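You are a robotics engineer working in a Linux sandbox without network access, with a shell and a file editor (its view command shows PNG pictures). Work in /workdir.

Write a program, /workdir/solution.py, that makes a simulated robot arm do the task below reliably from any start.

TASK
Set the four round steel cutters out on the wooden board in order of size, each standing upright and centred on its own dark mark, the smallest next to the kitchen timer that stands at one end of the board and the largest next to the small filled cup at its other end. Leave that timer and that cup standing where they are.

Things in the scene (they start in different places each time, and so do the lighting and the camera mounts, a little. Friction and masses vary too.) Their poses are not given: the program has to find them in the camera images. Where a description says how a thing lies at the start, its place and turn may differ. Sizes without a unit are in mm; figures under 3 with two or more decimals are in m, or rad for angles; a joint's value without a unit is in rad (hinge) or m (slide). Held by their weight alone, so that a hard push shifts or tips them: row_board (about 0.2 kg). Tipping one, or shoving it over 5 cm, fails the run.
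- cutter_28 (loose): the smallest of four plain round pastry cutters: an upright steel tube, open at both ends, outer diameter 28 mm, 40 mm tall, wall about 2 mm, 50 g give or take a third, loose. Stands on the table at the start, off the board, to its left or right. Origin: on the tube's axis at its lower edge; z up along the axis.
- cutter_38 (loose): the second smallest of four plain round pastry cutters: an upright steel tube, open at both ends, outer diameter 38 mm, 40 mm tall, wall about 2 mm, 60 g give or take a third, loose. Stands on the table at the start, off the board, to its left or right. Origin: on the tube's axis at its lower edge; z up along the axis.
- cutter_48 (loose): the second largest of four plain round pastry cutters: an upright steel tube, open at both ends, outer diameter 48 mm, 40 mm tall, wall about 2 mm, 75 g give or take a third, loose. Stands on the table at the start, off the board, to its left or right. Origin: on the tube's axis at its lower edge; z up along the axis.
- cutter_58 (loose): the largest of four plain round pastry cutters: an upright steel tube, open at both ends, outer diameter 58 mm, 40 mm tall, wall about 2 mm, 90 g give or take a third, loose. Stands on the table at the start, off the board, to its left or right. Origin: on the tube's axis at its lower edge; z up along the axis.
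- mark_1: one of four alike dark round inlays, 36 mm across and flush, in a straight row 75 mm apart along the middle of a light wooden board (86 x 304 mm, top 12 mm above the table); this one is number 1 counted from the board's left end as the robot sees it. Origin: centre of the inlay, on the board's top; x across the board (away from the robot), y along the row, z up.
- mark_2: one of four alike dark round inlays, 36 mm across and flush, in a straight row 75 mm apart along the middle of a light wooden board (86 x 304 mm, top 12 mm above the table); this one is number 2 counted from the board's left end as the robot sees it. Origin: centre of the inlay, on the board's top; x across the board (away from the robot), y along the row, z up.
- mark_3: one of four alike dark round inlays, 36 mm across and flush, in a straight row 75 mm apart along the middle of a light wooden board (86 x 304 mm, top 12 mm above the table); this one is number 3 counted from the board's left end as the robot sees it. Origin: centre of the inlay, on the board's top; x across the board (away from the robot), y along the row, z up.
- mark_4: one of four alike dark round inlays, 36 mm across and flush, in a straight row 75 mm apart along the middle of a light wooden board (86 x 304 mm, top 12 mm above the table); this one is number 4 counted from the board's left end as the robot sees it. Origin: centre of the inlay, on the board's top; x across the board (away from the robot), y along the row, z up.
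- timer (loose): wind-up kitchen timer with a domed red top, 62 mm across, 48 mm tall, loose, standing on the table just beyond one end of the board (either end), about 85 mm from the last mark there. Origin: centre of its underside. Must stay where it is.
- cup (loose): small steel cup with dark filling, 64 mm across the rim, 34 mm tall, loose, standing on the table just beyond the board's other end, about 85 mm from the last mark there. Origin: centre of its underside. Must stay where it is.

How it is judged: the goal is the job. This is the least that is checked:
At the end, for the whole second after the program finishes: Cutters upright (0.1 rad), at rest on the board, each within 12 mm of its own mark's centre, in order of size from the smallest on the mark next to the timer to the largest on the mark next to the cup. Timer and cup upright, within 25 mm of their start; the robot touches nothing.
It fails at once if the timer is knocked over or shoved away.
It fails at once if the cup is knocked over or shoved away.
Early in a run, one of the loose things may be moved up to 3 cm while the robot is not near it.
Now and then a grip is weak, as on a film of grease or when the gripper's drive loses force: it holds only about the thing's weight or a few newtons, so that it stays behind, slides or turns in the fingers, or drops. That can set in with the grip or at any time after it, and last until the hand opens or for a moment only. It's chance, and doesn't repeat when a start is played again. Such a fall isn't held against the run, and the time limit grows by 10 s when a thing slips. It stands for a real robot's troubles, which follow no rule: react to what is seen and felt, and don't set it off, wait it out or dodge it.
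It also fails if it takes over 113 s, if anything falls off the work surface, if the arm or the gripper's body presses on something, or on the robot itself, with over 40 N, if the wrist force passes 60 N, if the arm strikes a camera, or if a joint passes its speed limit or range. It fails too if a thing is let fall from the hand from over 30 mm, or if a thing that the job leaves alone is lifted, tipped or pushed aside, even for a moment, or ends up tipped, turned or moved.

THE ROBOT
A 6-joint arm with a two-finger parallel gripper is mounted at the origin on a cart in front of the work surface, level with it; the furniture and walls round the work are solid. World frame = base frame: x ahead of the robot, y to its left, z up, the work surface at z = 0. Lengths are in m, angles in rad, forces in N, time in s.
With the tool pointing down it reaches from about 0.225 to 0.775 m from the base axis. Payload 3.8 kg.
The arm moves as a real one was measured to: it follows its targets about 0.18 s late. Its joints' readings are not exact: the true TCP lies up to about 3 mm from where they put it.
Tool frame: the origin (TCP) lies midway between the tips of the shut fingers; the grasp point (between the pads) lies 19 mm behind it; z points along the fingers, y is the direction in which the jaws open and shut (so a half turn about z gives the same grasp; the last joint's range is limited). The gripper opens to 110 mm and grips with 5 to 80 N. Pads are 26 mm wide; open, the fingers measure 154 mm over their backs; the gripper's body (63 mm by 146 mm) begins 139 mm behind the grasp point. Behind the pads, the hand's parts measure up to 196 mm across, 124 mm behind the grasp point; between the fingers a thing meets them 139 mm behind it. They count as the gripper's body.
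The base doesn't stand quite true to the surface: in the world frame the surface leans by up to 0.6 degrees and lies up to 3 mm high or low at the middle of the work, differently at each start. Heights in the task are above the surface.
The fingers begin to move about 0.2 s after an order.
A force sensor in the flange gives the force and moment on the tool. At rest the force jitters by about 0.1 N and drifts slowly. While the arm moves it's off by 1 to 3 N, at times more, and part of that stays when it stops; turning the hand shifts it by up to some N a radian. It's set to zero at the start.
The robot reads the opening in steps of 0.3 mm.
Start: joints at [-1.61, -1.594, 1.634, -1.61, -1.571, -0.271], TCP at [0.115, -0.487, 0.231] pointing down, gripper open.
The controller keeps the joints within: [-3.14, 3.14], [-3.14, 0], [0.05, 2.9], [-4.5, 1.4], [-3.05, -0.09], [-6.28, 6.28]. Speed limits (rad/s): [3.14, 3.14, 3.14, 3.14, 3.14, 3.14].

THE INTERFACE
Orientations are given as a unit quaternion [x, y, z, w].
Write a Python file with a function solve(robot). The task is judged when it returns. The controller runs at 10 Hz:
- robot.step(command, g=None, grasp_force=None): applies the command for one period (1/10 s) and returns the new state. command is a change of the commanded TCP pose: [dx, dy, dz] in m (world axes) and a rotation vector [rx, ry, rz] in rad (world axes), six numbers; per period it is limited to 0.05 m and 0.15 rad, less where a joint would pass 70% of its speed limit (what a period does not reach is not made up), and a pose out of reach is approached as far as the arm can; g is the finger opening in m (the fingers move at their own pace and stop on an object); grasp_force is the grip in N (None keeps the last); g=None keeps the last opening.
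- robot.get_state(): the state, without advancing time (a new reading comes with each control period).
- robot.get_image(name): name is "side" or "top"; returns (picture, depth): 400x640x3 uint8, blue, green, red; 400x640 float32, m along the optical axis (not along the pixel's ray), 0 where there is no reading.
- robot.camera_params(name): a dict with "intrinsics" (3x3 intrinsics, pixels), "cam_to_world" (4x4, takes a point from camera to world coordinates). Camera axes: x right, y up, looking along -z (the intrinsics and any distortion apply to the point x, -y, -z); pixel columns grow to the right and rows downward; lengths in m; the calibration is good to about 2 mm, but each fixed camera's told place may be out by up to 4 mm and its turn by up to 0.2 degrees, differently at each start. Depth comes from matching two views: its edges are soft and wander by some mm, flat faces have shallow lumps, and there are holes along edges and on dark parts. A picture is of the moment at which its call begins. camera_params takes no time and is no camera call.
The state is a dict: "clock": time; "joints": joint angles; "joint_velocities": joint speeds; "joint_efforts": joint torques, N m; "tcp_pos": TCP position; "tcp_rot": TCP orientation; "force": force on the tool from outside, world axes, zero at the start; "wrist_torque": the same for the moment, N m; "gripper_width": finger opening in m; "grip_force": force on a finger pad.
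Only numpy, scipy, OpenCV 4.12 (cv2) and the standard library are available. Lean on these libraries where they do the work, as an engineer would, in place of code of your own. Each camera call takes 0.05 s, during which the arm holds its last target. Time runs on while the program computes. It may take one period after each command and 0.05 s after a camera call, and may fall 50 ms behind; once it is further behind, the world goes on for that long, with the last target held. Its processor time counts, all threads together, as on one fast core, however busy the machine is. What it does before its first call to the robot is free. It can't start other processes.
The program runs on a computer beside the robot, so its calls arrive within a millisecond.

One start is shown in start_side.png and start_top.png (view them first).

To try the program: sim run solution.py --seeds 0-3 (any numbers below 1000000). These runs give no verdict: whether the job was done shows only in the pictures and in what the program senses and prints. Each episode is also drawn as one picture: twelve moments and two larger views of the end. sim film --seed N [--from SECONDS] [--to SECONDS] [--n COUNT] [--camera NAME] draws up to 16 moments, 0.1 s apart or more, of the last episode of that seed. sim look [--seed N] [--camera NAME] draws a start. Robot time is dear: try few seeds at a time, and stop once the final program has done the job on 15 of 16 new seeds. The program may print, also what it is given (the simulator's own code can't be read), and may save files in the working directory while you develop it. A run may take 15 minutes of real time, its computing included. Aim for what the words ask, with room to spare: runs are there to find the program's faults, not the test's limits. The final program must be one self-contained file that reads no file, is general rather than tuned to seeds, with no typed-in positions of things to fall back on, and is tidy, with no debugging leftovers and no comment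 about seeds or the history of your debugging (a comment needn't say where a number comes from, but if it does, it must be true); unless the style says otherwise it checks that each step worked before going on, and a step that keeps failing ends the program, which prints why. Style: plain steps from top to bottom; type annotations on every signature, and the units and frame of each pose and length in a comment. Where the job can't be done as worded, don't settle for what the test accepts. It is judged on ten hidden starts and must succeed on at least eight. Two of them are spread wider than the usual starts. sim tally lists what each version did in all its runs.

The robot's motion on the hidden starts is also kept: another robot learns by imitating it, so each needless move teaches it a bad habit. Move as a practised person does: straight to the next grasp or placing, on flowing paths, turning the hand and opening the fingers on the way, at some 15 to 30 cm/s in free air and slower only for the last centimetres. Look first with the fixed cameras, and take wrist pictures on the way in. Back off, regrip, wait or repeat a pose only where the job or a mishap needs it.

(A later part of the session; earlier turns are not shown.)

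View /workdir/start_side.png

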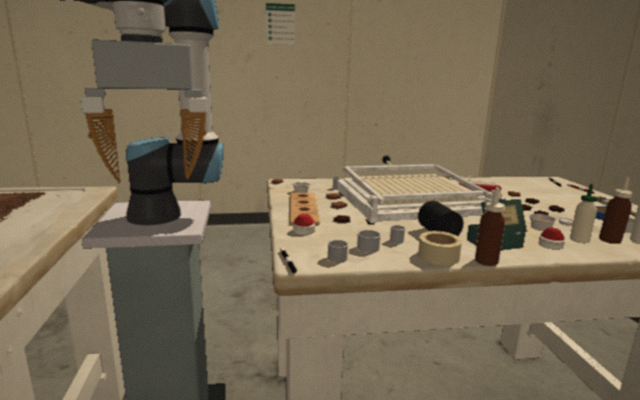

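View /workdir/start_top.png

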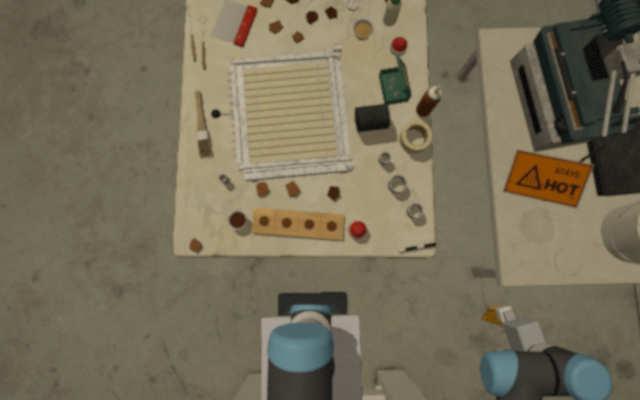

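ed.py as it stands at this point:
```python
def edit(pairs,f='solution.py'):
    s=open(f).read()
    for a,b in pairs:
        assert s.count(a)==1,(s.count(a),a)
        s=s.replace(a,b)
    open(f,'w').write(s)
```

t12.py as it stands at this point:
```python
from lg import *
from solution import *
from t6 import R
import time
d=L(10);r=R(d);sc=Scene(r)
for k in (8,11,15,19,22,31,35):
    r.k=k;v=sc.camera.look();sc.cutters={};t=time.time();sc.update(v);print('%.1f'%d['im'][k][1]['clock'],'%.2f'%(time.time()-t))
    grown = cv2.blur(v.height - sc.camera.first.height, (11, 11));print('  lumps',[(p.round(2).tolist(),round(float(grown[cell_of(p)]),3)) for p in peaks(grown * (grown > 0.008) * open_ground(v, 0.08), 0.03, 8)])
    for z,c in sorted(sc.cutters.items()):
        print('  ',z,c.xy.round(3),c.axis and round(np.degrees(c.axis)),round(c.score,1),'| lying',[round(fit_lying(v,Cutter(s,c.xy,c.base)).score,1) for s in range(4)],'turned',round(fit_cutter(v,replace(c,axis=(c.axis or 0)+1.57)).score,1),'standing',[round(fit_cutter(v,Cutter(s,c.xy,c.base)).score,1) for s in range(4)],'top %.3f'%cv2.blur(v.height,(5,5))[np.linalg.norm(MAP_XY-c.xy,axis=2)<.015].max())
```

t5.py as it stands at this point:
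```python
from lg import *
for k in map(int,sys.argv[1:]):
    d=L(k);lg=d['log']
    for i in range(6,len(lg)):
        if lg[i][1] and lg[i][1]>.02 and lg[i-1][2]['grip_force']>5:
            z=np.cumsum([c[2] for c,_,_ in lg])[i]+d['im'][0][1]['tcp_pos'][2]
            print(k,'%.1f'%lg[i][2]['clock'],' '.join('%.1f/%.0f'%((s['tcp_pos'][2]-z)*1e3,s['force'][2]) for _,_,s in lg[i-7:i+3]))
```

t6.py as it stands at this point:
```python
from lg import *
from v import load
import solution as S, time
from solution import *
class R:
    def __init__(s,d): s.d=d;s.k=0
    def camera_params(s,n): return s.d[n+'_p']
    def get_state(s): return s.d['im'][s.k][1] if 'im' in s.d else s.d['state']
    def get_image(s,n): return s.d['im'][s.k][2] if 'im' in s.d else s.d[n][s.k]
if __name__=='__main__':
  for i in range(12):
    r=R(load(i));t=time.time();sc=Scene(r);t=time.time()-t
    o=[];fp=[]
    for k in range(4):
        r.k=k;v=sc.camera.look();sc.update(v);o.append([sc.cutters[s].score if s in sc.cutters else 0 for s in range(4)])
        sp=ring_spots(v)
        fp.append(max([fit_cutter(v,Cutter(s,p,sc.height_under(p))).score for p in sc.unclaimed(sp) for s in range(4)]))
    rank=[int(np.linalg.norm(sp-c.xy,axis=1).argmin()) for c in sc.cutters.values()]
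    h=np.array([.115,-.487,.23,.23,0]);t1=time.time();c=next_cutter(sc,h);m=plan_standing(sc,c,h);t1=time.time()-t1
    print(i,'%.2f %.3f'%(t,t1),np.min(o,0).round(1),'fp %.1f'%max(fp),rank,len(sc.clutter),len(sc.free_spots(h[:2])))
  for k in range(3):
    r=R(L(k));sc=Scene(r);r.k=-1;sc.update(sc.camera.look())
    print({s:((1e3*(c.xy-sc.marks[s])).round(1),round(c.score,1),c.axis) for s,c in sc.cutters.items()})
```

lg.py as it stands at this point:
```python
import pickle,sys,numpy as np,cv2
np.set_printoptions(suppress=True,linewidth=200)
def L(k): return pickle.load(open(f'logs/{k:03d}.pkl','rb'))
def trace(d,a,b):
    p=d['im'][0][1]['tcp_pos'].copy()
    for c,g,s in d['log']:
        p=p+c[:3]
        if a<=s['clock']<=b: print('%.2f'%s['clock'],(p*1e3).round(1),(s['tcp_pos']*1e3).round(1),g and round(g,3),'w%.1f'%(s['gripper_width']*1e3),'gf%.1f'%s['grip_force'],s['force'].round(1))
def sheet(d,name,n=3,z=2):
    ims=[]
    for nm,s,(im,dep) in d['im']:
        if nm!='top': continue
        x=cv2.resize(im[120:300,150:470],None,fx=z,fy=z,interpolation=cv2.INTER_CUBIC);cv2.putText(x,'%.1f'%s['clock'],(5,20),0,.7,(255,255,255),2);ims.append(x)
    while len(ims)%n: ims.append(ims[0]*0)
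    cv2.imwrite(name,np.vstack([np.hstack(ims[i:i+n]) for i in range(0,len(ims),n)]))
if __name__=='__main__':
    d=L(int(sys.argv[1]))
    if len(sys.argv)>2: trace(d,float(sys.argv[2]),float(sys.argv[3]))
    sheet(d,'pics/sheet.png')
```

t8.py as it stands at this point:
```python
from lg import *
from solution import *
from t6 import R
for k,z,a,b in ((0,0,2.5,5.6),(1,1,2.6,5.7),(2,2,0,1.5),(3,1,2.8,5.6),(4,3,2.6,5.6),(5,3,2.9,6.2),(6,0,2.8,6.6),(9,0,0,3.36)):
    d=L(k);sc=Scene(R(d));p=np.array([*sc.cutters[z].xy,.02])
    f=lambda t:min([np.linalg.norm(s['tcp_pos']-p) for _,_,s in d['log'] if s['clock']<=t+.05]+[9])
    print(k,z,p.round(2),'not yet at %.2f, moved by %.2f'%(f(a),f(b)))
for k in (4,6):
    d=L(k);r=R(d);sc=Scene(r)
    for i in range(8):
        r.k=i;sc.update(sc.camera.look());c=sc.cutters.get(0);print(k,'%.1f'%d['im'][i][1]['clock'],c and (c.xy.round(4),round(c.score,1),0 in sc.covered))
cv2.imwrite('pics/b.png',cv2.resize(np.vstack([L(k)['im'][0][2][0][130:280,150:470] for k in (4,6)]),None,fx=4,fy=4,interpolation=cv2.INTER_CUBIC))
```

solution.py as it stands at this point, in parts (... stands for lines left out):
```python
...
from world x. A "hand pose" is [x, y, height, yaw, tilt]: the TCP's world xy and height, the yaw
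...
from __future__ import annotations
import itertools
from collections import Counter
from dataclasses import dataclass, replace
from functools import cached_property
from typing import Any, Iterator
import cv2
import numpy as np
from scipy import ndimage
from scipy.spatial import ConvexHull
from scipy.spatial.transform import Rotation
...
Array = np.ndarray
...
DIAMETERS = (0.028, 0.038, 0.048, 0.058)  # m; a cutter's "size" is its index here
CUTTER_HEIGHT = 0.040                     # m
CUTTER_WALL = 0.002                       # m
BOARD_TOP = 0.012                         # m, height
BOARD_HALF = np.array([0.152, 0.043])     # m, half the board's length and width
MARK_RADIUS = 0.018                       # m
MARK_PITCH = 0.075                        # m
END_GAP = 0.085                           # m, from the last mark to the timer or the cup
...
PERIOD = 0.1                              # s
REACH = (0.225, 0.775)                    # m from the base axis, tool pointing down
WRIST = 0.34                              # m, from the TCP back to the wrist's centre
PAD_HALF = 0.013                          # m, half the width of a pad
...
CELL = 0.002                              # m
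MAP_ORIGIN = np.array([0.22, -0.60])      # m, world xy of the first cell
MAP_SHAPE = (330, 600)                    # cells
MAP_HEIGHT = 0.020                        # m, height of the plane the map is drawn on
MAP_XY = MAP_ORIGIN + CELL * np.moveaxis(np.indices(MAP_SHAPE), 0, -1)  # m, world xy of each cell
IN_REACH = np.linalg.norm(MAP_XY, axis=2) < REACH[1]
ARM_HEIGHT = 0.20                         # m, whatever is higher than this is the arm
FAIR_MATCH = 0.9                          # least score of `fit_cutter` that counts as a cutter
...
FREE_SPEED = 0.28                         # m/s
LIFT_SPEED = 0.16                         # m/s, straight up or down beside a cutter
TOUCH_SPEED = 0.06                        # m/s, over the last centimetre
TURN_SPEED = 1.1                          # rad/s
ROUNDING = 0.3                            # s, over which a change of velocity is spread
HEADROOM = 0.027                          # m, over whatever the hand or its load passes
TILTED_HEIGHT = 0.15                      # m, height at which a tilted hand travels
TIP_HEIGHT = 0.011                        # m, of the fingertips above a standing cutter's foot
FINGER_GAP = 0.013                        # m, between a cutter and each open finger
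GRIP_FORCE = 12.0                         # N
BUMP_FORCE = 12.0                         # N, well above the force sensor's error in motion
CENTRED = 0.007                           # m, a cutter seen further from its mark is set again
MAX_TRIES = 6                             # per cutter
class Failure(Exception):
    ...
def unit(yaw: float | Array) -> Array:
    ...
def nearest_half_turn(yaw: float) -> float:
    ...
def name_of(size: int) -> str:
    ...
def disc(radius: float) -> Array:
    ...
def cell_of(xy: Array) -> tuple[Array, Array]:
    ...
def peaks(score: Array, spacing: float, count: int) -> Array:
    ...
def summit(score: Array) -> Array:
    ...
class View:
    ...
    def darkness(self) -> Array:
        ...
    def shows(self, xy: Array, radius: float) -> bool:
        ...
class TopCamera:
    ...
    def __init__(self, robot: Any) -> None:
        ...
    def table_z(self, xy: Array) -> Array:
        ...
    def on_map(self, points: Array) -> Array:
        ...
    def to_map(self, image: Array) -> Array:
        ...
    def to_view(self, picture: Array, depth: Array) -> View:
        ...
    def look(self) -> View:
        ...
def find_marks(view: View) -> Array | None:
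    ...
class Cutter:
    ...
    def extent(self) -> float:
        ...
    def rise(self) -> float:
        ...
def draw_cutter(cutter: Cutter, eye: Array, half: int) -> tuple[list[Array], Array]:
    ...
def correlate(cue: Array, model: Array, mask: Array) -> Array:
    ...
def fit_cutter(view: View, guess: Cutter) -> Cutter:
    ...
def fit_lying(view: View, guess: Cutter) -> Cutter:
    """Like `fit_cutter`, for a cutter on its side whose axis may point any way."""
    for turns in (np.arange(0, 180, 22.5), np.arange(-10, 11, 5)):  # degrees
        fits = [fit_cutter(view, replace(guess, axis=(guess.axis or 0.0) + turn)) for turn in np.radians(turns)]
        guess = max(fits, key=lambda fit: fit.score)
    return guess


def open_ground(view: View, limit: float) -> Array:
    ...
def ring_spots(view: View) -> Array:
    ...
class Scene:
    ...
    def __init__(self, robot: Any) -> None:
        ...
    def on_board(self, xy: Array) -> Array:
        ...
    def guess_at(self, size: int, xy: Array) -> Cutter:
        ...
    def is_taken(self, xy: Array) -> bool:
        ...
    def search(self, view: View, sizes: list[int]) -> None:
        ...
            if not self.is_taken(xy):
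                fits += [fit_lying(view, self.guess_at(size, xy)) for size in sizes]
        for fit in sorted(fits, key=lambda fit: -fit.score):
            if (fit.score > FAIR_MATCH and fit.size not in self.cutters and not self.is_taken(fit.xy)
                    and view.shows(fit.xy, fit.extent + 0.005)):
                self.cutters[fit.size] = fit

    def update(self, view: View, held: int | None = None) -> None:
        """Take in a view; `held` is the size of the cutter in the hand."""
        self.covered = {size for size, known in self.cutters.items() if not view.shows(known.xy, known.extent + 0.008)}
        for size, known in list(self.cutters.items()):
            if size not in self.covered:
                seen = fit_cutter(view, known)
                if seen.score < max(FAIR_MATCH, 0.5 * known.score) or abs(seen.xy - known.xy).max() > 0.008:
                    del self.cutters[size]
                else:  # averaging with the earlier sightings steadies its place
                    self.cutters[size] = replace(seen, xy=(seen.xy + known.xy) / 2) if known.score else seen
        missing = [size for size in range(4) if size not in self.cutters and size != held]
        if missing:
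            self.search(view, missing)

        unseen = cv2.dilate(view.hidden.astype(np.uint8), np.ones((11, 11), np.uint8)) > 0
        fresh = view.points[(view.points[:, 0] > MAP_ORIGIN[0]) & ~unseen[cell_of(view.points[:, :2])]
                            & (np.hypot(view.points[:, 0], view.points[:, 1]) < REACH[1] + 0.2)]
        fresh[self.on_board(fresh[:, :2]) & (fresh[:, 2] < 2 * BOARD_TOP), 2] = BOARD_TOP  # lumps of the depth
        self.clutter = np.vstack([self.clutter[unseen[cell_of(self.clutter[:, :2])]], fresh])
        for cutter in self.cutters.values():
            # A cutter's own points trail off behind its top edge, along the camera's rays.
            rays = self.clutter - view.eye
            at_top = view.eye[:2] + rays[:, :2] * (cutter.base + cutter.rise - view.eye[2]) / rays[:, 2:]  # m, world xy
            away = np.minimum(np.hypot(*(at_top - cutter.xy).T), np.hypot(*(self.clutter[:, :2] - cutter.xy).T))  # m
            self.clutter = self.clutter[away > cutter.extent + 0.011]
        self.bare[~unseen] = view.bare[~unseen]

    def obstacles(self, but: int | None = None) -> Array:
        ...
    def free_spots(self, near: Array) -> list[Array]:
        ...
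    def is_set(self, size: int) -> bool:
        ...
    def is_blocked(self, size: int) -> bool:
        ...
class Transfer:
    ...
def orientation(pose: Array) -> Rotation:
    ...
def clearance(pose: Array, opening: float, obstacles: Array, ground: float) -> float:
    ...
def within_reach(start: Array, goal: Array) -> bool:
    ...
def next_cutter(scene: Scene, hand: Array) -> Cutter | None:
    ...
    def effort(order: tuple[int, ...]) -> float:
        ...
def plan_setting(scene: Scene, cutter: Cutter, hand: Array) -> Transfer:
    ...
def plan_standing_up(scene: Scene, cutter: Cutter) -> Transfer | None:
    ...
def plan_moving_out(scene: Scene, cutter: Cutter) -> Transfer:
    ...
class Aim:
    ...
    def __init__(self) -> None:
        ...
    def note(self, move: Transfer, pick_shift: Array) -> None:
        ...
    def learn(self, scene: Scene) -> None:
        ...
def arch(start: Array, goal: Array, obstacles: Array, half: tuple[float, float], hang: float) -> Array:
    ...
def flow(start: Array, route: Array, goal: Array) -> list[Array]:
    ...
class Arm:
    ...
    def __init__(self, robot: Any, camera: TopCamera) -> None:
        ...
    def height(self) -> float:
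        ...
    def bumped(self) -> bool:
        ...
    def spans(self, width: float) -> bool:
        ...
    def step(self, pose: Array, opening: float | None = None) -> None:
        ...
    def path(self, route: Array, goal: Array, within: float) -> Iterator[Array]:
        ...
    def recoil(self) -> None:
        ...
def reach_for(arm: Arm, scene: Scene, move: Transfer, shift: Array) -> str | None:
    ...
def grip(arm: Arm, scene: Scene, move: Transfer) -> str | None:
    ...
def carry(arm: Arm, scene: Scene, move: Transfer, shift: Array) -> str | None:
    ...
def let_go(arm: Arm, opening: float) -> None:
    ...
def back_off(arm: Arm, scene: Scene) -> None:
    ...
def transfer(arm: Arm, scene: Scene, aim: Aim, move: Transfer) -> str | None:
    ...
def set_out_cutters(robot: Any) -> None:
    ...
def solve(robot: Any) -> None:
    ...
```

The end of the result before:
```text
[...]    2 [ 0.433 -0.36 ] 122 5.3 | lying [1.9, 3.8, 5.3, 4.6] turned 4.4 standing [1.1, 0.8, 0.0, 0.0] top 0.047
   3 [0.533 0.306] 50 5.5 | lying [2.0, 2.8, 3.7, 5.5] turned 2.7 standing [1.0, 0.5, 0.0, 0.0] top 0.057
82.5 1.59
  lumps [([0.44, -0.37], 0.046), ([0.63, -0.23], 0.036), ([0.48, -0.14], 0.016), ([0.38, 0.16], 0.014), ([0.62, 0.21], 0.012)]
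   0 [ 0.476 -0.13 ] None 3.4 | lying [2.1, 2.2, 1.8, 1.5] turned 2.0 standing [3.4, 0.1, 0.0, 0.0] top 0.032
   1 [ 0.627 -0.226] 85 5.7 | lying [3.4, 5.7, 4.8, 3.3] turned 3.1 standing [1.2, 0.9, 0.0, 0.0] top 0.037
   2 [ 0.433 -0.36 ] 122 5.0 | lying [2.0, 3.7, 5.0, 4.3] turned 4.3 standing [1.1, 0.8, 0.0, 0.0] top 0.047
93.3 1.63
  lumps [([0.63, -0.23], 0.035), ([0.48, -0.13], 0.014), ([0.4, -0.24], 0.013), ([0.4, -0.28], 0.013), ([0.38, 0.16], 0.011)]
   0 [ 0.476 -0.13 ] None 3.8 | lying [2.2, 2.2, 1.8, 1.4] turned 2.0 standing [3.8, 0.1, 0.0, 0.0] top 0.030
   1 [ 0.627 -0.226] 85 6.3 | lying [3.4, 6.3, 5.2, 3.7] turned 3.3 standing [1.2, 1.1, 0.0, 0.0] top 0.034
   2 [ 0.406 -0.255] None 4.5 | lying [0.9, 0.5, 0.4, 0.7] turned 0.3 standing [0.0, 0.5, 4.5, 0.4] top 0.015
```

```bash
cd /workdir; python3 - <<'E'
from ed import edit
edit([("""    for turns in (np.arange(0, 180, 22.5)""","""    around = view.height[cell_of(guess.xy + 0.006 * (np.indices((5, 5)).reshape(2, -1).T - 2))]  # m
    if not -0.009 < np.percentile(around, 85) - guess.base - DIAMETERS[guess.size] < 0.016:
        return replace(guess, score=0.0)
    for turns in (np.arange(0, 180, 22.5)"""),
("""                seen = fit_cutter(view, known)
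                if seen.score < max(FAIR_MATCH, 0.5 * known.score) or abs(seen.xy - known.xy).max() > 0.008:
                    del self.cutters[size]
                else:  # averaging with the earlier sightings steadies its place
                    self.cutters[size] = replace(seen, xy=(seen.xy + known.xy) / 2) if known.score else seen
""","""                self.track(view, known)
"""),
("    def update(self",'''    def track(self, view: View, known: Cutter) -> None:
        """Measure a cutter afresh where it should be, and forget it if it is not there like that."""
        seen = fit_cutter(view, known)
        doubtful = known.score == 0 or seen.score < 0.75 * known.score
        if (seen.score < max(FAIR_MATCH, 0.5 * known.score) or abs(seen.xy - known.xy).max() > 0.008
                or (doubtful and fit_lying(view, known).score > seen.score)):
            del self.cutters[known.size]
        else:  # averaging with the earlier sightings steadies its place
            self.cutters[known.size] = replace(seen, xy=(seen.xy + known.xy) / 2) if known.score else seen

    def update(self'''),
("""        for size, known in list(self.cutters.items()):
            if size not in self.covered:
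                self.track(view, known)
""","""        for size in set(self.cutters) - self.covered:
            self.track(view, self.cutters[size])
"""),
])
edit([("s.im.append((n,st,x))","s.im.append((n,st,(x[0],(x[1]*1e4).astype(np.uint16))))"),("im=r.im,","im=r.im[:48],")],'wrap.txt')
edit([("def L(k): return pickle.load(open(f'logs/{k:03d}.pkl','rb'))","""def L(k):
    d=pickle.load(open(f'logs/{k:03d}.pkl','rb'))
    d['im']=[(n,s,(a,b.astype(np.float32)/1e4 if b.dtype==np.uint16 else b)) for n,s,(a,b) in d['im']]
    return d""")],'lg.py')
E
python3 t12.py | grep -v lumps | cut -c1-75 | head -16
(cat solution.py lay.txt; echo "LAY=[100,45]"; cat wrap.txt) > devlay.py; sim run devlay.py --seeds 1
```

```text
17.2 0.36
   0 [ 0.476 -0.13 ] None 3.5 | lying [0.0, 0.0, 0.0, 0.0] turned 2.0 stand
   1 [ 0.627 -0.226] 85 6.4 | lying [4.1, 6.4, 0.0, 0.0] turned 3.1 standin
   3 [0.584 0.303] None 4.7 | lying [0.0, 0.0, 0.0, 0.0] turned 0.0 standin
25.9 0.74
   0 [ 0.476 -0.13 ] None 3.6 | lying [2.3, 0.0, 0.0, 0.0] turned 1.9 stand
   1 [ 0.627 -0.226] 85 5.9 | lying [3.3, 5.9, 0.0, 0.0] turned 3.5 standin
   2 [ 0.432 -0.36 ] 122 4.9 | lying [0.0, 3.5, 4.9, 0.0] turned 4.0 standi
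   3 [0.584 0.302] None 4.4 | lying [0.0, 0.0, 0.0, 0.0] turned 0.2 standin
36.9 0.71
   0 [ 0.476 -0.13 ] None 3.4 | lying [0.0, 0.0, 0.0, 0.0] turned 2.0 stand
   1 [ 0.626 -0.226] 85 6.2 | lying [4.2, 6.2, 0.0, 0.0] turned 2.9 standin
   2 [ 0.434 -0.36 ] 122 5.4 | lying [0.0, 3.4, 5.4, 0.0] turned 4.4 standi
   3 [0.468 0.289] 63 5.9 | lying [0.0, 0.0, 3.9, 5.9] turned 2.5 standing 
47.3 0.76
   0 [ 0.476 -0.13 ] None 3.3 | lying [2.2, 0.0, 0.0, 0.0] turned 2.0 stand
seed 1: ran (66.73 s, 0.68 s of it while the program computed)
  peaks (forces smoothed over 0.04 s; joint_speed as a share of its limit): {'wrist_N': 12.43, 'joint_speed': 0.65}
  printed:
    lay 0 [0.498 0.256] 100 None
      seen Cutter(size=0, xy=array([0.49639224, 0.26007712]), base=0.0, axis=np.float64(1.7453292519943295), score=6.33534574508667)
    lay 2 [ 0.622 -0.238] 45 None
      seen Cutter(size=2, xy=array([ 0.61366139, -0.23208171]), base=0.0, axis=np.float64(0.6981317007977318), score=6.20431661605835)
    29.5 Cutter(size=2, xy=array([ 0.61366139, -0.23208171]), base=0.0, axis=np.float64(0.6981317007977318), score=6.20431661605835) [ 0.614 -0.232  0.016 -0.873  0.524] [ 0.579  0.332  0.02   0.698 -1.047]
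    39.2 Cutter(size=0, xy=array([0.49577532, 0.25990795]), base=0.0, axis=np.float64(1.7453292519943295), score=6.336507320404053) [0.496 0.26  0.016 0.175 0.785] [ 0.472  0.36   0.02   0.175 -0.785]
    47.9 Cutter(size=0, xy=array([0.47173095, 0.36087891]), base=0.0, axis=None, score=4.753222942352295) [0.472 0.361 0.011 0.349 0.   ] [ 0.446 -0.059  0.023  0.349  0.   ]
    53.1 Cutter(size=3, xy=array([ 0.51685039, -0.25128825]), base=0.0, axis=None, score=4.114313125610352) [ 0.517 -0.251  0.011  0.349  0.   ] [0.41  0.163 0.023 0.349 0.   ]
    58.6 Cutter(size=2, xy=array([0.57036363, 0.34140024]), base=0.0, axis=None, score=4.691434383392334) [0.57  0.341 0.011 0.349 0.   ] [0.422 0.089 0.023 0.349 0.   ]
    Done. Seen off their marks, from the smallest cutter up: 2.4 mm, 4.5 mm, 0.6 mm, 3.2 mm
    log 11
seed 1 drawn, picture: /workdir/pics/film_57_1.png
1 run
```

View /workdir/pics/film_57_1.png

```bash
cd /workdir; python3 lg.py 11 35 37.5; cat solution.py wrap.txt > dev.py; sim run dev.py --seeds 105,111,118,123,100,121 || true
```

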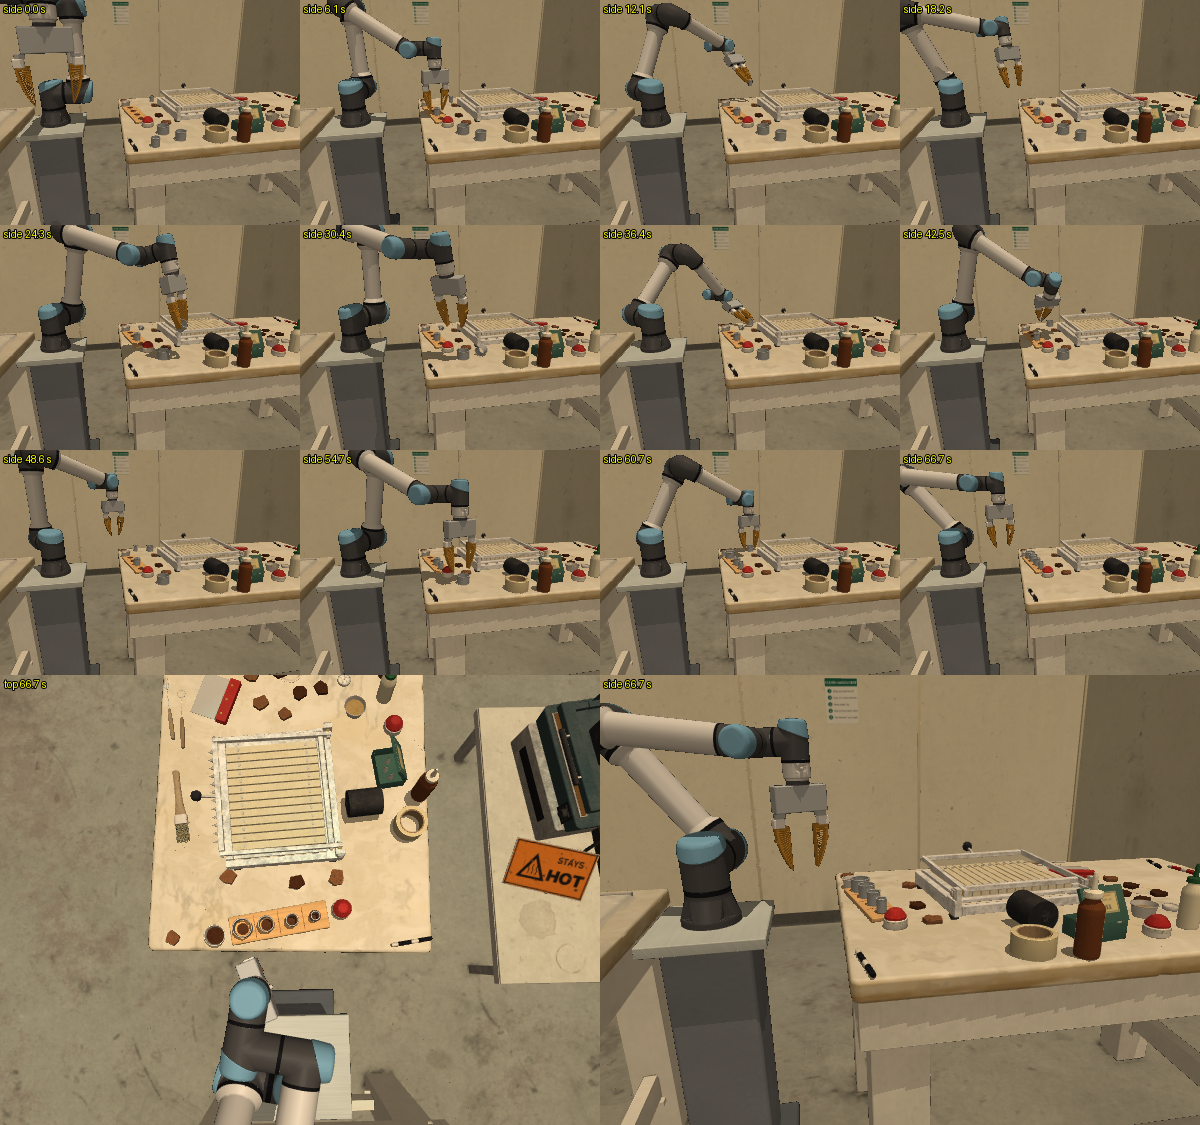

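```text
35.06 [584.  252.9 149.8] [587.6 204.5 148.9] None w46.5 gf12.0 [0.4 3.5 0.7]
35.16 [582.3 279.6 149.9] [586.1 232.2 149. ] None w46.5 gf12.0 [-0.6  2.7  1.3]
35.26 [580.9 302.8 149.9] [584.6 259.4 149. ] None w46.5 gf12.0 [-0.8  4.3  1.2]
35.36 [579.9 319.6 147.3] [583.  284.4 148.9] None w46.5 gf12.0 [-1.8  6.5  0.7]
35.46 [579.3 328.5 139.7] [581.5 305.  147.4] None w46.5 gf12.0 [-1.3  6.6  2.5]
35.56 [579.1 331.8 127.1] [580.3 319.1 142.6] None w46.5 gf12.0 [-1.3  5.8  2.2]
35.66 [579.1 331.9 111.2] [579.6 327.1 133.5] None w46.5 gf12.0 [-2.1  6.2  1.8]
35.76 [579.1 331.9  95.2] [579.4 330.4 120.6] None w46.5 gf12.0 [-1.5  5.9  2.2]
35.86 [579.1 331.9  79.2] [579.3 331.5 105.7] None w46.5 gf12.0 [-1.5  6.   1.9]
35.96 [579.1 331.9  63.2] [579.3 331.9  90.1] None w46.5 gf12.0 [-2.1  5.2  2.8]
36.06 [579.1 331.9  47.4] [579.3 332.   74.2] None w46.5 gf12.0 [-1.3  5.3  0.9]
36.16 [579.1 331.9  34.2] [579.3 332.   58.5] None w46.5 gf12.0 [-1.7  6.4  0.9]
36.26 [579.1 331.9  25.2] [579.2 332.   44.3] None w46.5 gf12.0 [-1.6  5.9  1.8]
36.36 [579.1 331.9  21.2] [579.1 331.9  33. ] None w46.5 gf12.0 [-1.3  5.5  1.3]
36.46 [579.1 331.9  20. ] [579.  331.8  25.7] None w46.5 gf12.0 [-1.8  5.3  1.6]
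36.56 [579.1 331.9  20. ] [579.1 331.8  22. ] None w46.5 gf12.0 [-1.9  5.5  2.9]
36.66 [579.1 331.9  20. ] [579.5 331.9  21.4] None w46.5 gf12.0 [-2.9  4.5  8.7]
36.76 [579.1 331.9  20. ] [579.6 331.9  21.3] 0.074 w46.5 gf12.0 [-3.1  4.4 10. ]
36.91 [579.1 331.9  20. ] [579.4 332.   20.6] 0.074 w55.6 gf0.0 [-1.7  4.8  2.4]
37.01 [579.1 331.9  20. ] [579.1 331.9  20. ] 0.074 w71.7 gf0.0 [-1.5  5.2  2.7]
37.11 [579.1 331.9  23. ] [579.1 331.8  20.1] None w73.6 gf0.0 [-1.4  5.6  2.2]
37.21 [579.1 331.9  31. ] [579.1 331.8  21.9] None w73.9 gf0.0 [-1.1  5.5  1.1]
37.31 [579.1 331.9  44. ] [579.1 331.8  27.1] None w73.9 gf0.0 [-1.2  6.2  0.5]
37.41 [579.1 331.9  60. ] [579.1 331.8  36.7] None w73.9 gf0.0 [-1.6  6.6  1.8]
seed 105: ran (24.79 s, 0.34 s of it while the program computed)
  peaks (forces smoothed over 0.04 s; joint_speed as a share of its limit): {'wrist_N': 17.0, 'joint_speed': 0.46}
  printed:
    1.6 s, the 48 mm cutter: it was moved
    Done. Seen off their marks, from the smallest cutter up: 0.8 mm, 3.2 mm, 3.4 mm, 1.6 mm
    log 15
seed 111: ran (27.32 s, 0.32 s of it while the program computed)
  peaks (forces smoothed over 0.04 s; joint_speed as a share of its limit): {'wrist_N': 6.94, 'joint_speed': 0.28}
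  printed:
    Done. Seen off their marks, from the smallest cutter up: 5.4 mm, 1.0 mm, 0.6 mm, 3.4 mm
    log 13
seed 118: ran (26.82 s, 0.28 s of it while the program computed)
  peaks (forces smoothed over 0.04 s; joint_speed as a share of its limit): {'wrist_N': 1.77, 'joint_speed': 0.37}
  printed:
    Done. Seen off their marks, from the smallest cutter up: 1.1 mm, 2.3 mm, 4.8 mm, 3.8 mm
    log 12
seed 123: ran (26.22 s, 0.17 s of it while the program computed)
  peaks (forces smoothed over 0.04 s; joint_speed as a share of its limit): {'wrist_N': 3.6, 'joint_speed': 0.3}
  printed:
    Done. Seen off their marks, from the smallest cutter up: 1.1 mm, 0.8 mm, 1.5 mm, 2.1 mm
    log 14
seed 100: ran (32.09 s, 0.34 s of it while the program computed)
  peaks (forces smoothed over 0.04 s; joint_speed as a share of its limit): {'wrist_N': 2.29, 'joint_speed': 0.44}
  printed:
    Done. Seen off their marks, from the smallest cutter up: 0.8 mm, 0.7 mm, 4.3 mm, 1.2 mm
    log 17
seed 121: ran (25.93 s, 0.43 s of it while the program computed)
  peaks (forces smoothed over 0.04 s; joint_speed as a share of its limit): {'wrist_N': 13.28, 'joint_speed': 0.46}
  printed:
    Done. Seen off their marks, from the smallest cutter up: 1.5 mm, 3.7 mm, 4.4 mm, 1.4 mm
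    log 16
seed 100 drawn, picture: /workdir/pics/film_63_100.png
seed 105 drawn, picture: /workdir/pics/film_63_105.png
seed 111 drawn, picture: /workdir/pics/film_63_111.png
seed 118 drawn, picture: /workdir/pics/film_63_118.png
seed 121 drawn, picture: /workdir/pics/film_63_121.png
seed 123 drawn, picture: /workdir/pics/film_63_123.png
6 run
```

```bash
cd /workdir; python3 scan.py 12 17; python3 t5.py 15 16; cat > pl.py <<'E'
from lg import *
rows=[]
for k in map(int,sys.argv[1:]):
    d=L(k);t=np.array([s['clock'] for _,_,s in d['log']]);P=np.array([s['tcp_pos'] for _,_,s in d['log']]);w=np.array([s['gripper_width'] for _,_,s in d['log']])
    v=np.r_[0,np.linalg.norm(np.diff(P,axis=0),axis=1)/np.diff(t)];F=np.linalg.norm([s['force'] for _,_,s in d['log']],axis=1)
    im=np.full((300,1900,3),255,np.uint8)
    for y,sc,c in((v,800,(0,0,255)),(P[:,2],1500,(255,0,0)),(w,1500,(0,160,0)),(F,10,(0,0,0))): cv2.polylines(im,[np.c_[t*42,295-y*sc].astype(np.int32)],False,c,1,cv2.LINE_AA)
    cv2.polylines(im,[np.c_[1650-P[:,1]*550,400-P[:,0]*550].astype(np.int32)],False,(0,0,0),1,cv2.LINE_AA)
    for s in range(0,34,2): cv2.putText(im,str(s),(s*42,12),0,.4,(0,0,0))
    rows.append(im)
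cv2.imwrite('pics/b.png',np.vstack(rows))
E
python3 pl.py 12 13 15 16 17
```

View /workdir/pics/b.png

```text
12 ['c1 moved 21mm in 1.7-5.8'] ['board 1', 'timer 0', 'cup 0'] [] {0: [1.0, -1.0], 1: [-0.0, -2.0], 2: [-4.0, -3.0], 3: [-3.0, 2.0]}
13 ['c3 moved 27mm in 1.6-2.9'] ['board 1', 'timer 0', 'cup 0'] [] {0: [1.0, -5.0], 1: [-0.0, -1.0], 2: [-0.0, -1.0], 3: [-3.0, 2.0]}
14 [] ['board 1', 'timer 1', 'cup 0'] [] {0: [-0.0, -1.0], 1: [0.0, -1.0], 2: [-0.0, -1.0], 3: [2.0, -1.0]}
15 ['c2 moved 16mm in 0.0-1.6'] ['board 1', 'timer 0', 'cup 0'] [] {0: [-1.0, 0.0], 1: [-3.0, 1.0], 2: [3.0, -1.0], 3: [-0.0, 2.0]}
16 ['c2 moved 17mm in 0.0-1.5'] ['board 1', 'timer 0', 'cup 0'] [] {0: [1.0, -0.0], 1: [-3.0, -2.0], 2: [-2.0, -4.0], 3: [-1.0, -1.0]}
17 ['c2 moved 22mm in 0.0-1.3'] ['board 0', 'timer 0', 'cup 0'] ['3.1 gf9.7 w26'] {0: [1.0, -1.0], 1: [-1.0, -2.0], 2: [3.0, -3.0], 3: [-1.0, 0.0]}
15 6.2 35.6/-1 30.8/-0 24.4/-1 16.8/-1 9.4/-1 4.1/-2 1.5/-1 0.4/-0 0.1/-0 0.0/0
15 6.3 30.8/-0 24.4/-1 16.8/-1 9.4/-1 4.1/-2 1.5/-1 0.4/-0 0.1/-0 0.0/0 0.2/-0
15 10.4 27.2/-0 25.8/1 21.6/-0 15.1/-0 8.3/-1 3.6/-0 1.3/-0 0.4/2 0.2/1 0.0/0
15 10.6 25.8/1 21.6/-0 15.1/-0 8.3/-1 3.6/-0 1.3/-0 0.4/2 0.2/1 0.0/0 0.2/-0
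15 16.5 50.0/0 38.1/-1 25.6/-0 14.6/-1 6.8/-1 2.6/-2 0.8/-0 0.2/0 0.0/1 0.0/1
15 16.6 38.1/-1 25.6/-0 14.6/-1 6.8/-1 2.6/-2 0.8/-0 0.2/0 0.0/1 0.0/1 0.2/1
15 21.7 48.6/-0 36.7/-0 24.4/-1 13.7/-1 6.4/0 2.5/0 1.1/13 0.9/16 0.4/0 0.0/0
15 21.8 36.7/-0 24.4/-1 13.7/-1 6.4/0 2.5/0 1.1/13 0.9/16 0.4/0 0.0/0 0.2/-0
16 6.2 30.4/0 26.7/0 20.8/1 13.5/-1 6.9/0 2.9/-1 1.0/8 0.8/13 0.4/0 0.0/-0
16 6.3 26.7/0 20.8/1 13.5/-1 6.9/0 2.9/-1 1.0/8 0.8/13 0.4/0 0.0/-0 0.2/-0
16 10.6 51.5/-0 42.3/-1 31.3/-0 20.4/-1 11.1/-1 5.0/-1 1.9/-1 0.6/-0 0.1/1 0.0/1
16 10.8 42.3/-1 31.3/-0 20.4/-1 11.1/-1 5.0/-1 1.9/-1 0.6/-0 0.1/1 0.0/1 0.2/1
16 17.4 51.0/0 37.4/-0 23.9/-1 12.9/-2 5.8/-1 2.3/2 0.8/1 0.3/1 0.1/0 0.0/0
16 17.6 37.4/-0 23.9/-1 12.9/-2 5.8/-1 2.3/2 0.8/1 0.3/1 0.1/0 0.0/0 0.2/-0
16 22.7 52.4/0 40.6/-0 27.3/-1 15.5/-2 7.3/-1 2.9/0 1.0/-0 0.6/9 0.3/1 0.0/0
16 22.8 40.6/-0 27.3/-1 15.5/-2 7.3/-1 2.9/0 1.0/-0 0.6/9 0.3/1 0.0/0 0.2/0
```

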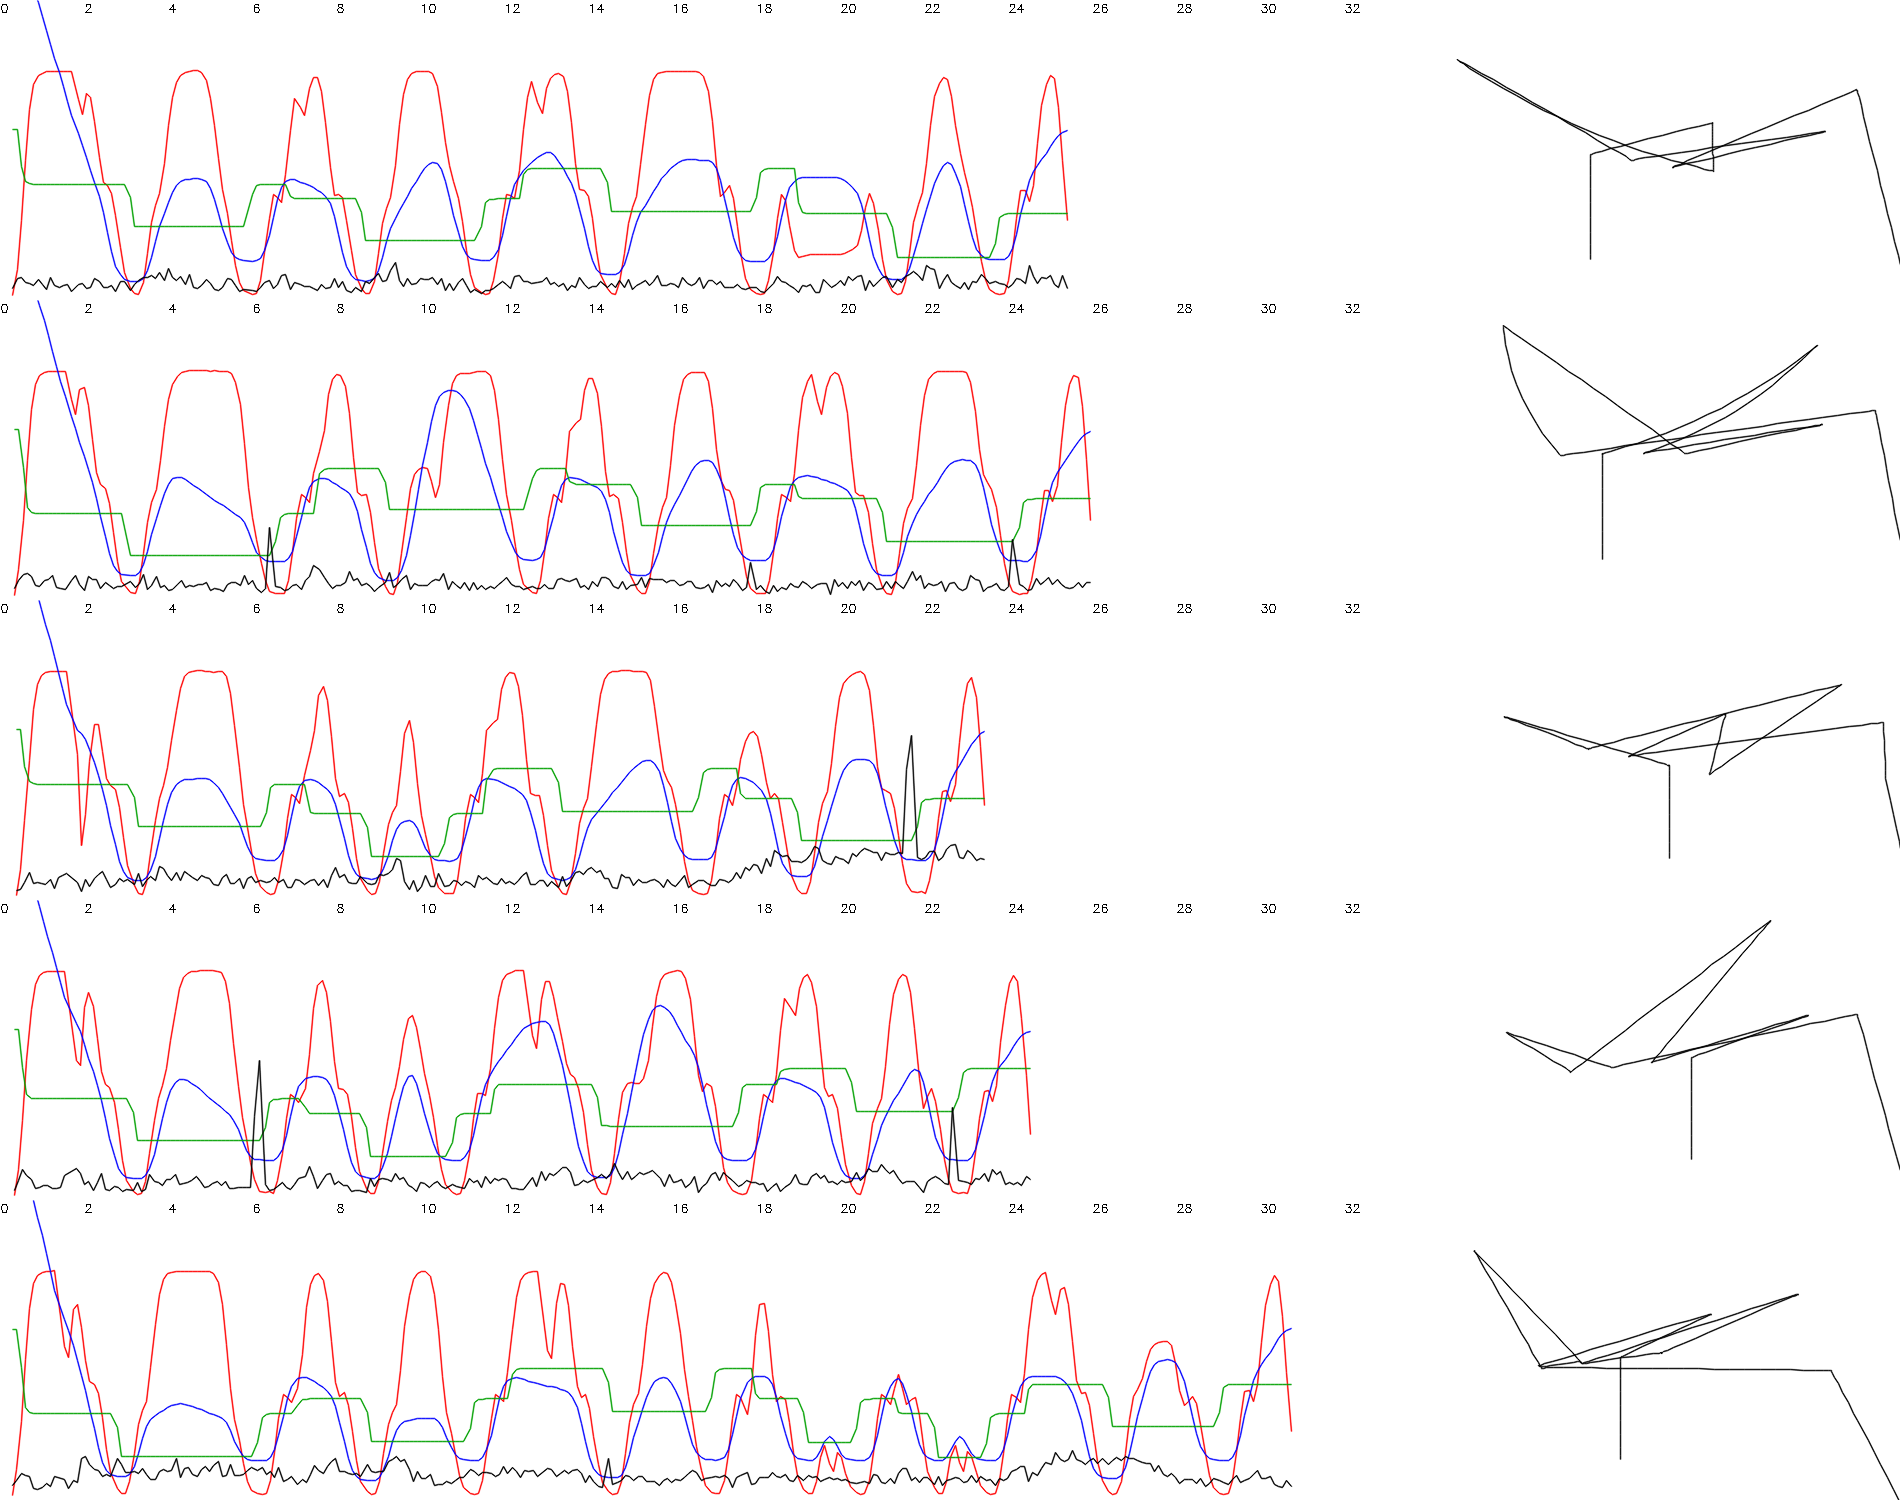

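```bash
cd /workdir; cat > t13.py <<'E'
from lg import *
from solution import *
from t6 import R
def yaw(s):
    j=Rotation.from_quat(s['tcp_rot']).apply([0,1,0]);return np.arctan2(j[1],j[0])
def cap(d,i):
    p=d['top_p'];K=p['intrinsics'];T=p['cam_to_world'];eye=T[:3,3];M=K@np.diag([1,-1,-1])@T[:3,:3].T
    n,s,(im,dep)=d['im'][i];c=s['tcp_pos']+[0,0,.38];u=M@(c-eye);u=u[:2]/u[2]
    f=im.astype(float)+1;b=(f[...,0]-f[...,2]);V,U=np.indices(dep.shape);near=np.hypot(U-u[0],V-u[1])<24
    m=(b>.5*np.percentile(b[near],75))&near
    nl,lab,st,ce=cv2.connectedComponentsWithStats(m.astype(np.uint8));j=1+st[1:,4].argmax();r=np.linalg.inv(M)@[*ce[j],1]
    return s['tcp_pos'][:2]-(eye+r*(c[2]-eye[2])/r[2])[:2], r[:2]/r[2], np.sqrt(st[j,4]/np.pi)*(M@(c-eye))[2]/K[0,0]
out=[]
for k in [0,1,2,3,4,5,6,7,9,12,13,14,15,16,17]:
    d=L(k);r=R(d);sc=Scene(r);ev=[];held=None;pend={}
    gs=[(s['clock'],g,s) for _,g,s in d['log']]
    for i,(n,s,_) in enumerate(d['im']):
        r.k=i;g=[x[1] for x in gs if x[0]<=s['clock']+.01][-1] if i else None
        if g==0:
            z=min(sc.cutters,key=lambda z:np.linalg.norm(sc.cutters[z].xy-s['tcp_pos'][:2]));held=(z,sc.cutters.pop(z).xy,s,cap(d,i))
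        elif held and g and s['tcp_pos'][2]<.035:
            z=held[0];pend[z]=(*held[1:],s,cap(d,i));sc.cutters[z]=Cutter(z,s['tcp_pos'][:2],.012);held=None
        sc.update(sc.camera.look(),held and held[0])
        for z in list(pend):
            if z in sc.cutters and sc.cutters[z].score>0:
                c,s1,c1,s2,c2=pend.pop(z);kept=np.outer(unit(yaw(s2)+np.pi/2),unit(yaw(s1)+np.pi/2))
                y=s2['tcp_pos'][:2]+kept@(c-s1['tcp_pos'][:2])-sc.cutters[z].xy;j=unit(yaw(s2))
                out.append((k,np.eye(2)-kept,y,c1,c2,j))
                ev.append('z%d y%.0f j%.1f t%.1f capj %.1f/%.1f r%.1f'%(z,np.degrees(yaw(s2)),y@j*1e3,y@[-j[1],j[0]]*1e3,c1[0]@j*1e3,c2[0]@j*1e3,c1[2]*1e3))
    print(k,' | '.join(ev))
pickle.dump(out,open('cap.pkl','wb'))
print('raw rms along jaws',np.sqrt(np.mean([(o[2]@o[5])**2 for o in out])))
for w in (3,4):
  for free in (0,1):
    A=np.array([np.r_[o[5]@o[1]*free,o[5]@o[1]@o[w][1]] for o in out]);b=np.array([o[5]@(o[2]-o[1]@o[w][0]) for o in out]);x=np.linalg.lstsq(A,b,rcond=None)[0]
    print(w,free,x.round(4),np.sqrt(np.mean((A@x-b)**2)),abs(A@x-b).max())
E
python3 t13.py
```

```text
0 z1 y30 j1.5 t3.4 capj 0.6/2.8 r36.4 | z3 y-20 j2.9 t0.0 capj 5.9/5.4 r35.5 | z0 y-20 j4.3 t0.1 capj 3.9/7.6 r36.9 | z2 y0 j2.5 t3.0 capj 3.7/5.6 r36.2
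1 z0 y10 j-1.8 t0.5 capj -1.2/0.5 r37.6 | z1 y10 j-2.8 t1.7 capj -0.4/0.7 r36.2 | z2 y-20 j-4.3 t-1.6 capj -0.2/0.4 r36.4 | z3 y60 j1.0 t-1.8 capj -0.3/0.6 r36.3
2 z0 y10 j-1.9 t-0.6 capj -1.9/-0.4 r37.3 | z3 y30 j0.5 t1.4 capj -2.5/-0.3 r36.6 | z1 y0 j-2.6 t3.8 capj -3.2/0.2 r36.2 | z2 y-10 j-3.4 t0.1 capj -0.7/0.3 r36.5
3 z2 y10 j4.5 t1.3 capj 3.0/4.3 r34.7 | z3 y30 j5.0 t0.8 capj 3.6/5.2 r35.9 | z0 y60 j6.6 t-1.3 capj 8.7/6.3 r34.5 | z1 y-20 j-1.1 t-0.0 capj 1.3/2.1 r38.0
4 z2 y10 j-3.3 t2.4 capj -1.8/-1.2 r36.4 | z0 y40 j-3.9 t-1.3 capj -3.3/-3.2 r35.0 | z1 y40 j-4.2 t-1.0 capj -3.1/-2.6 r36.0
5 z1 y10 j-1.7 t2.0 capj 1.9/2.1 r36.9 | z0 y20 j0.6 t1.4 capj 1.6/2.2 r36.8 | z3 y40 j2.6 t1.1 capj 1.4/2.5 r36.0 | z2 y-30 j-2.9 t-0.9 capj -1.7/0.5 r37.0
6 z2 y10 j0.7 t3.0 capj 3.1/2.5 r37.6 | z1 y40 j3.5 t-0.7 capj 2.3/3.3 r36.2 | z0 y50 j3.6 t1.4 capj 3.0/3.1 r36.7 | z3 y40 j1.6 t2.1 capj 3.8/2.0 r37.2
7 z3 y-0 j4.1 t3.3 capj 1.9/3.9 r36.0 | z2 y-30 j0.5 t-0.5 capj 2.9/3.4 r35.2 | z0 y40 j5.4 t0.8 capj 2.3/2.8 r35.3 | z1 y10 j5.0 t0.6 capj 1.8/3.9 r35.8
9 z3 y-40 j3.7 t5.1 capj 6.6/6.9 r37.3 | z0 y-0 j5.8 t0.3 capj 3.4/3.8 r36.6 | z1 y-0 j4.8 t1.6 capj 3.4/4.4 r37.1 | z2 y-0 j4.4 t1.5 capj 3.0/5.3 r37.4
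12 z2 y10 j3.9 t2.1 capj 3.7/4.5 r37.0 | z1 y10 j4.1 t1.9 capj 3.9/4.7 r36.9 | z3 y30 j4.7 t-3.7 capj 1.9/3.2 r37.2 | z0 y-50 j0.6 t-0.7 capj 4.5/3.5 r36.2
13 z0 y30 j2.4 t5.1 capj 4.4/5.5 r37.2 | z3 y10 j2.6 t-2.0 capj 3.7/4.4 r36.8 | z2 y10 j2.2 t-0.1 capj 4.0/4.1 r37.0 | z1 y20 j2.6 t0.4 capj 4.0/5.0 r37.0
14 z3 y-10 j-2.1 t0.5 capj -1.3/0.8 r37.1 | z0 y-10 j-1.4 t1.1 capj -0.5/0.1 r37.4 | z1 y-10 j-1.8 t0.7 capj -0.7/0.3 r36.5 | z2 y-10 j-1.9 t1.4 capj -1.8/0.7 r37.1
15 z2 y0 j-3.7 t1.1 capj -0.5/-0.3 r36.9 | z0 y0 j-1.4 t-0.8 capj -0.3/-0.2 r35.7 | z3 y0 j-1.8 t-1.4 capj -0.5/-0.8 r37.1 | z1 y-50 j1.9 t2.0 capj 2.5/5.2 r36.1
16 z1 y10 j3.6 t1.3 capj 4.9/6.2 r37.0 | z0 y-30 j-1.6 t-1.1 capj 2.7/3.6 r35.9 | z2 y50 j7.0 t2.7 capj 4.2/4.9 r37.1 | z3 y40 j6.2 t1.4 capj 5.0/5.3 r36.5
17 z0 y60 j8.6 t3.6 capj 5.7/5.3 r35.7 | z1 y50 j8.4 t1.9 capj 2.4/4.9 r34.8 | z3 y40 j7.1 t1.4 capj 4.3/4.4 r34.7 | z0 y40 j6.3 t1.9 capj 4.7/4.5 r35.1 | z1 y40 j7.0 t0.7 capj 5.0/4.6 r35.0 | z2 y30 j5.7 t11.6 capj 3.6/4.0 r34.6
raw rms along jaws 0.003971963913917681
3 0 [0.     0.     0.0004] 0.002175935063024646 0.006135953487894357
3 1 [-0.0014  0.0029 -0.0031] 0.0017370949231875826 0.003463449911248642
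4 0 [0.     0.     0.0045] 0.0022320728826377744 0.004977476077639212
4 1 [-0.0017  0.0034  0.0012] 0.0014096034012536526 0.003978491166722353
```

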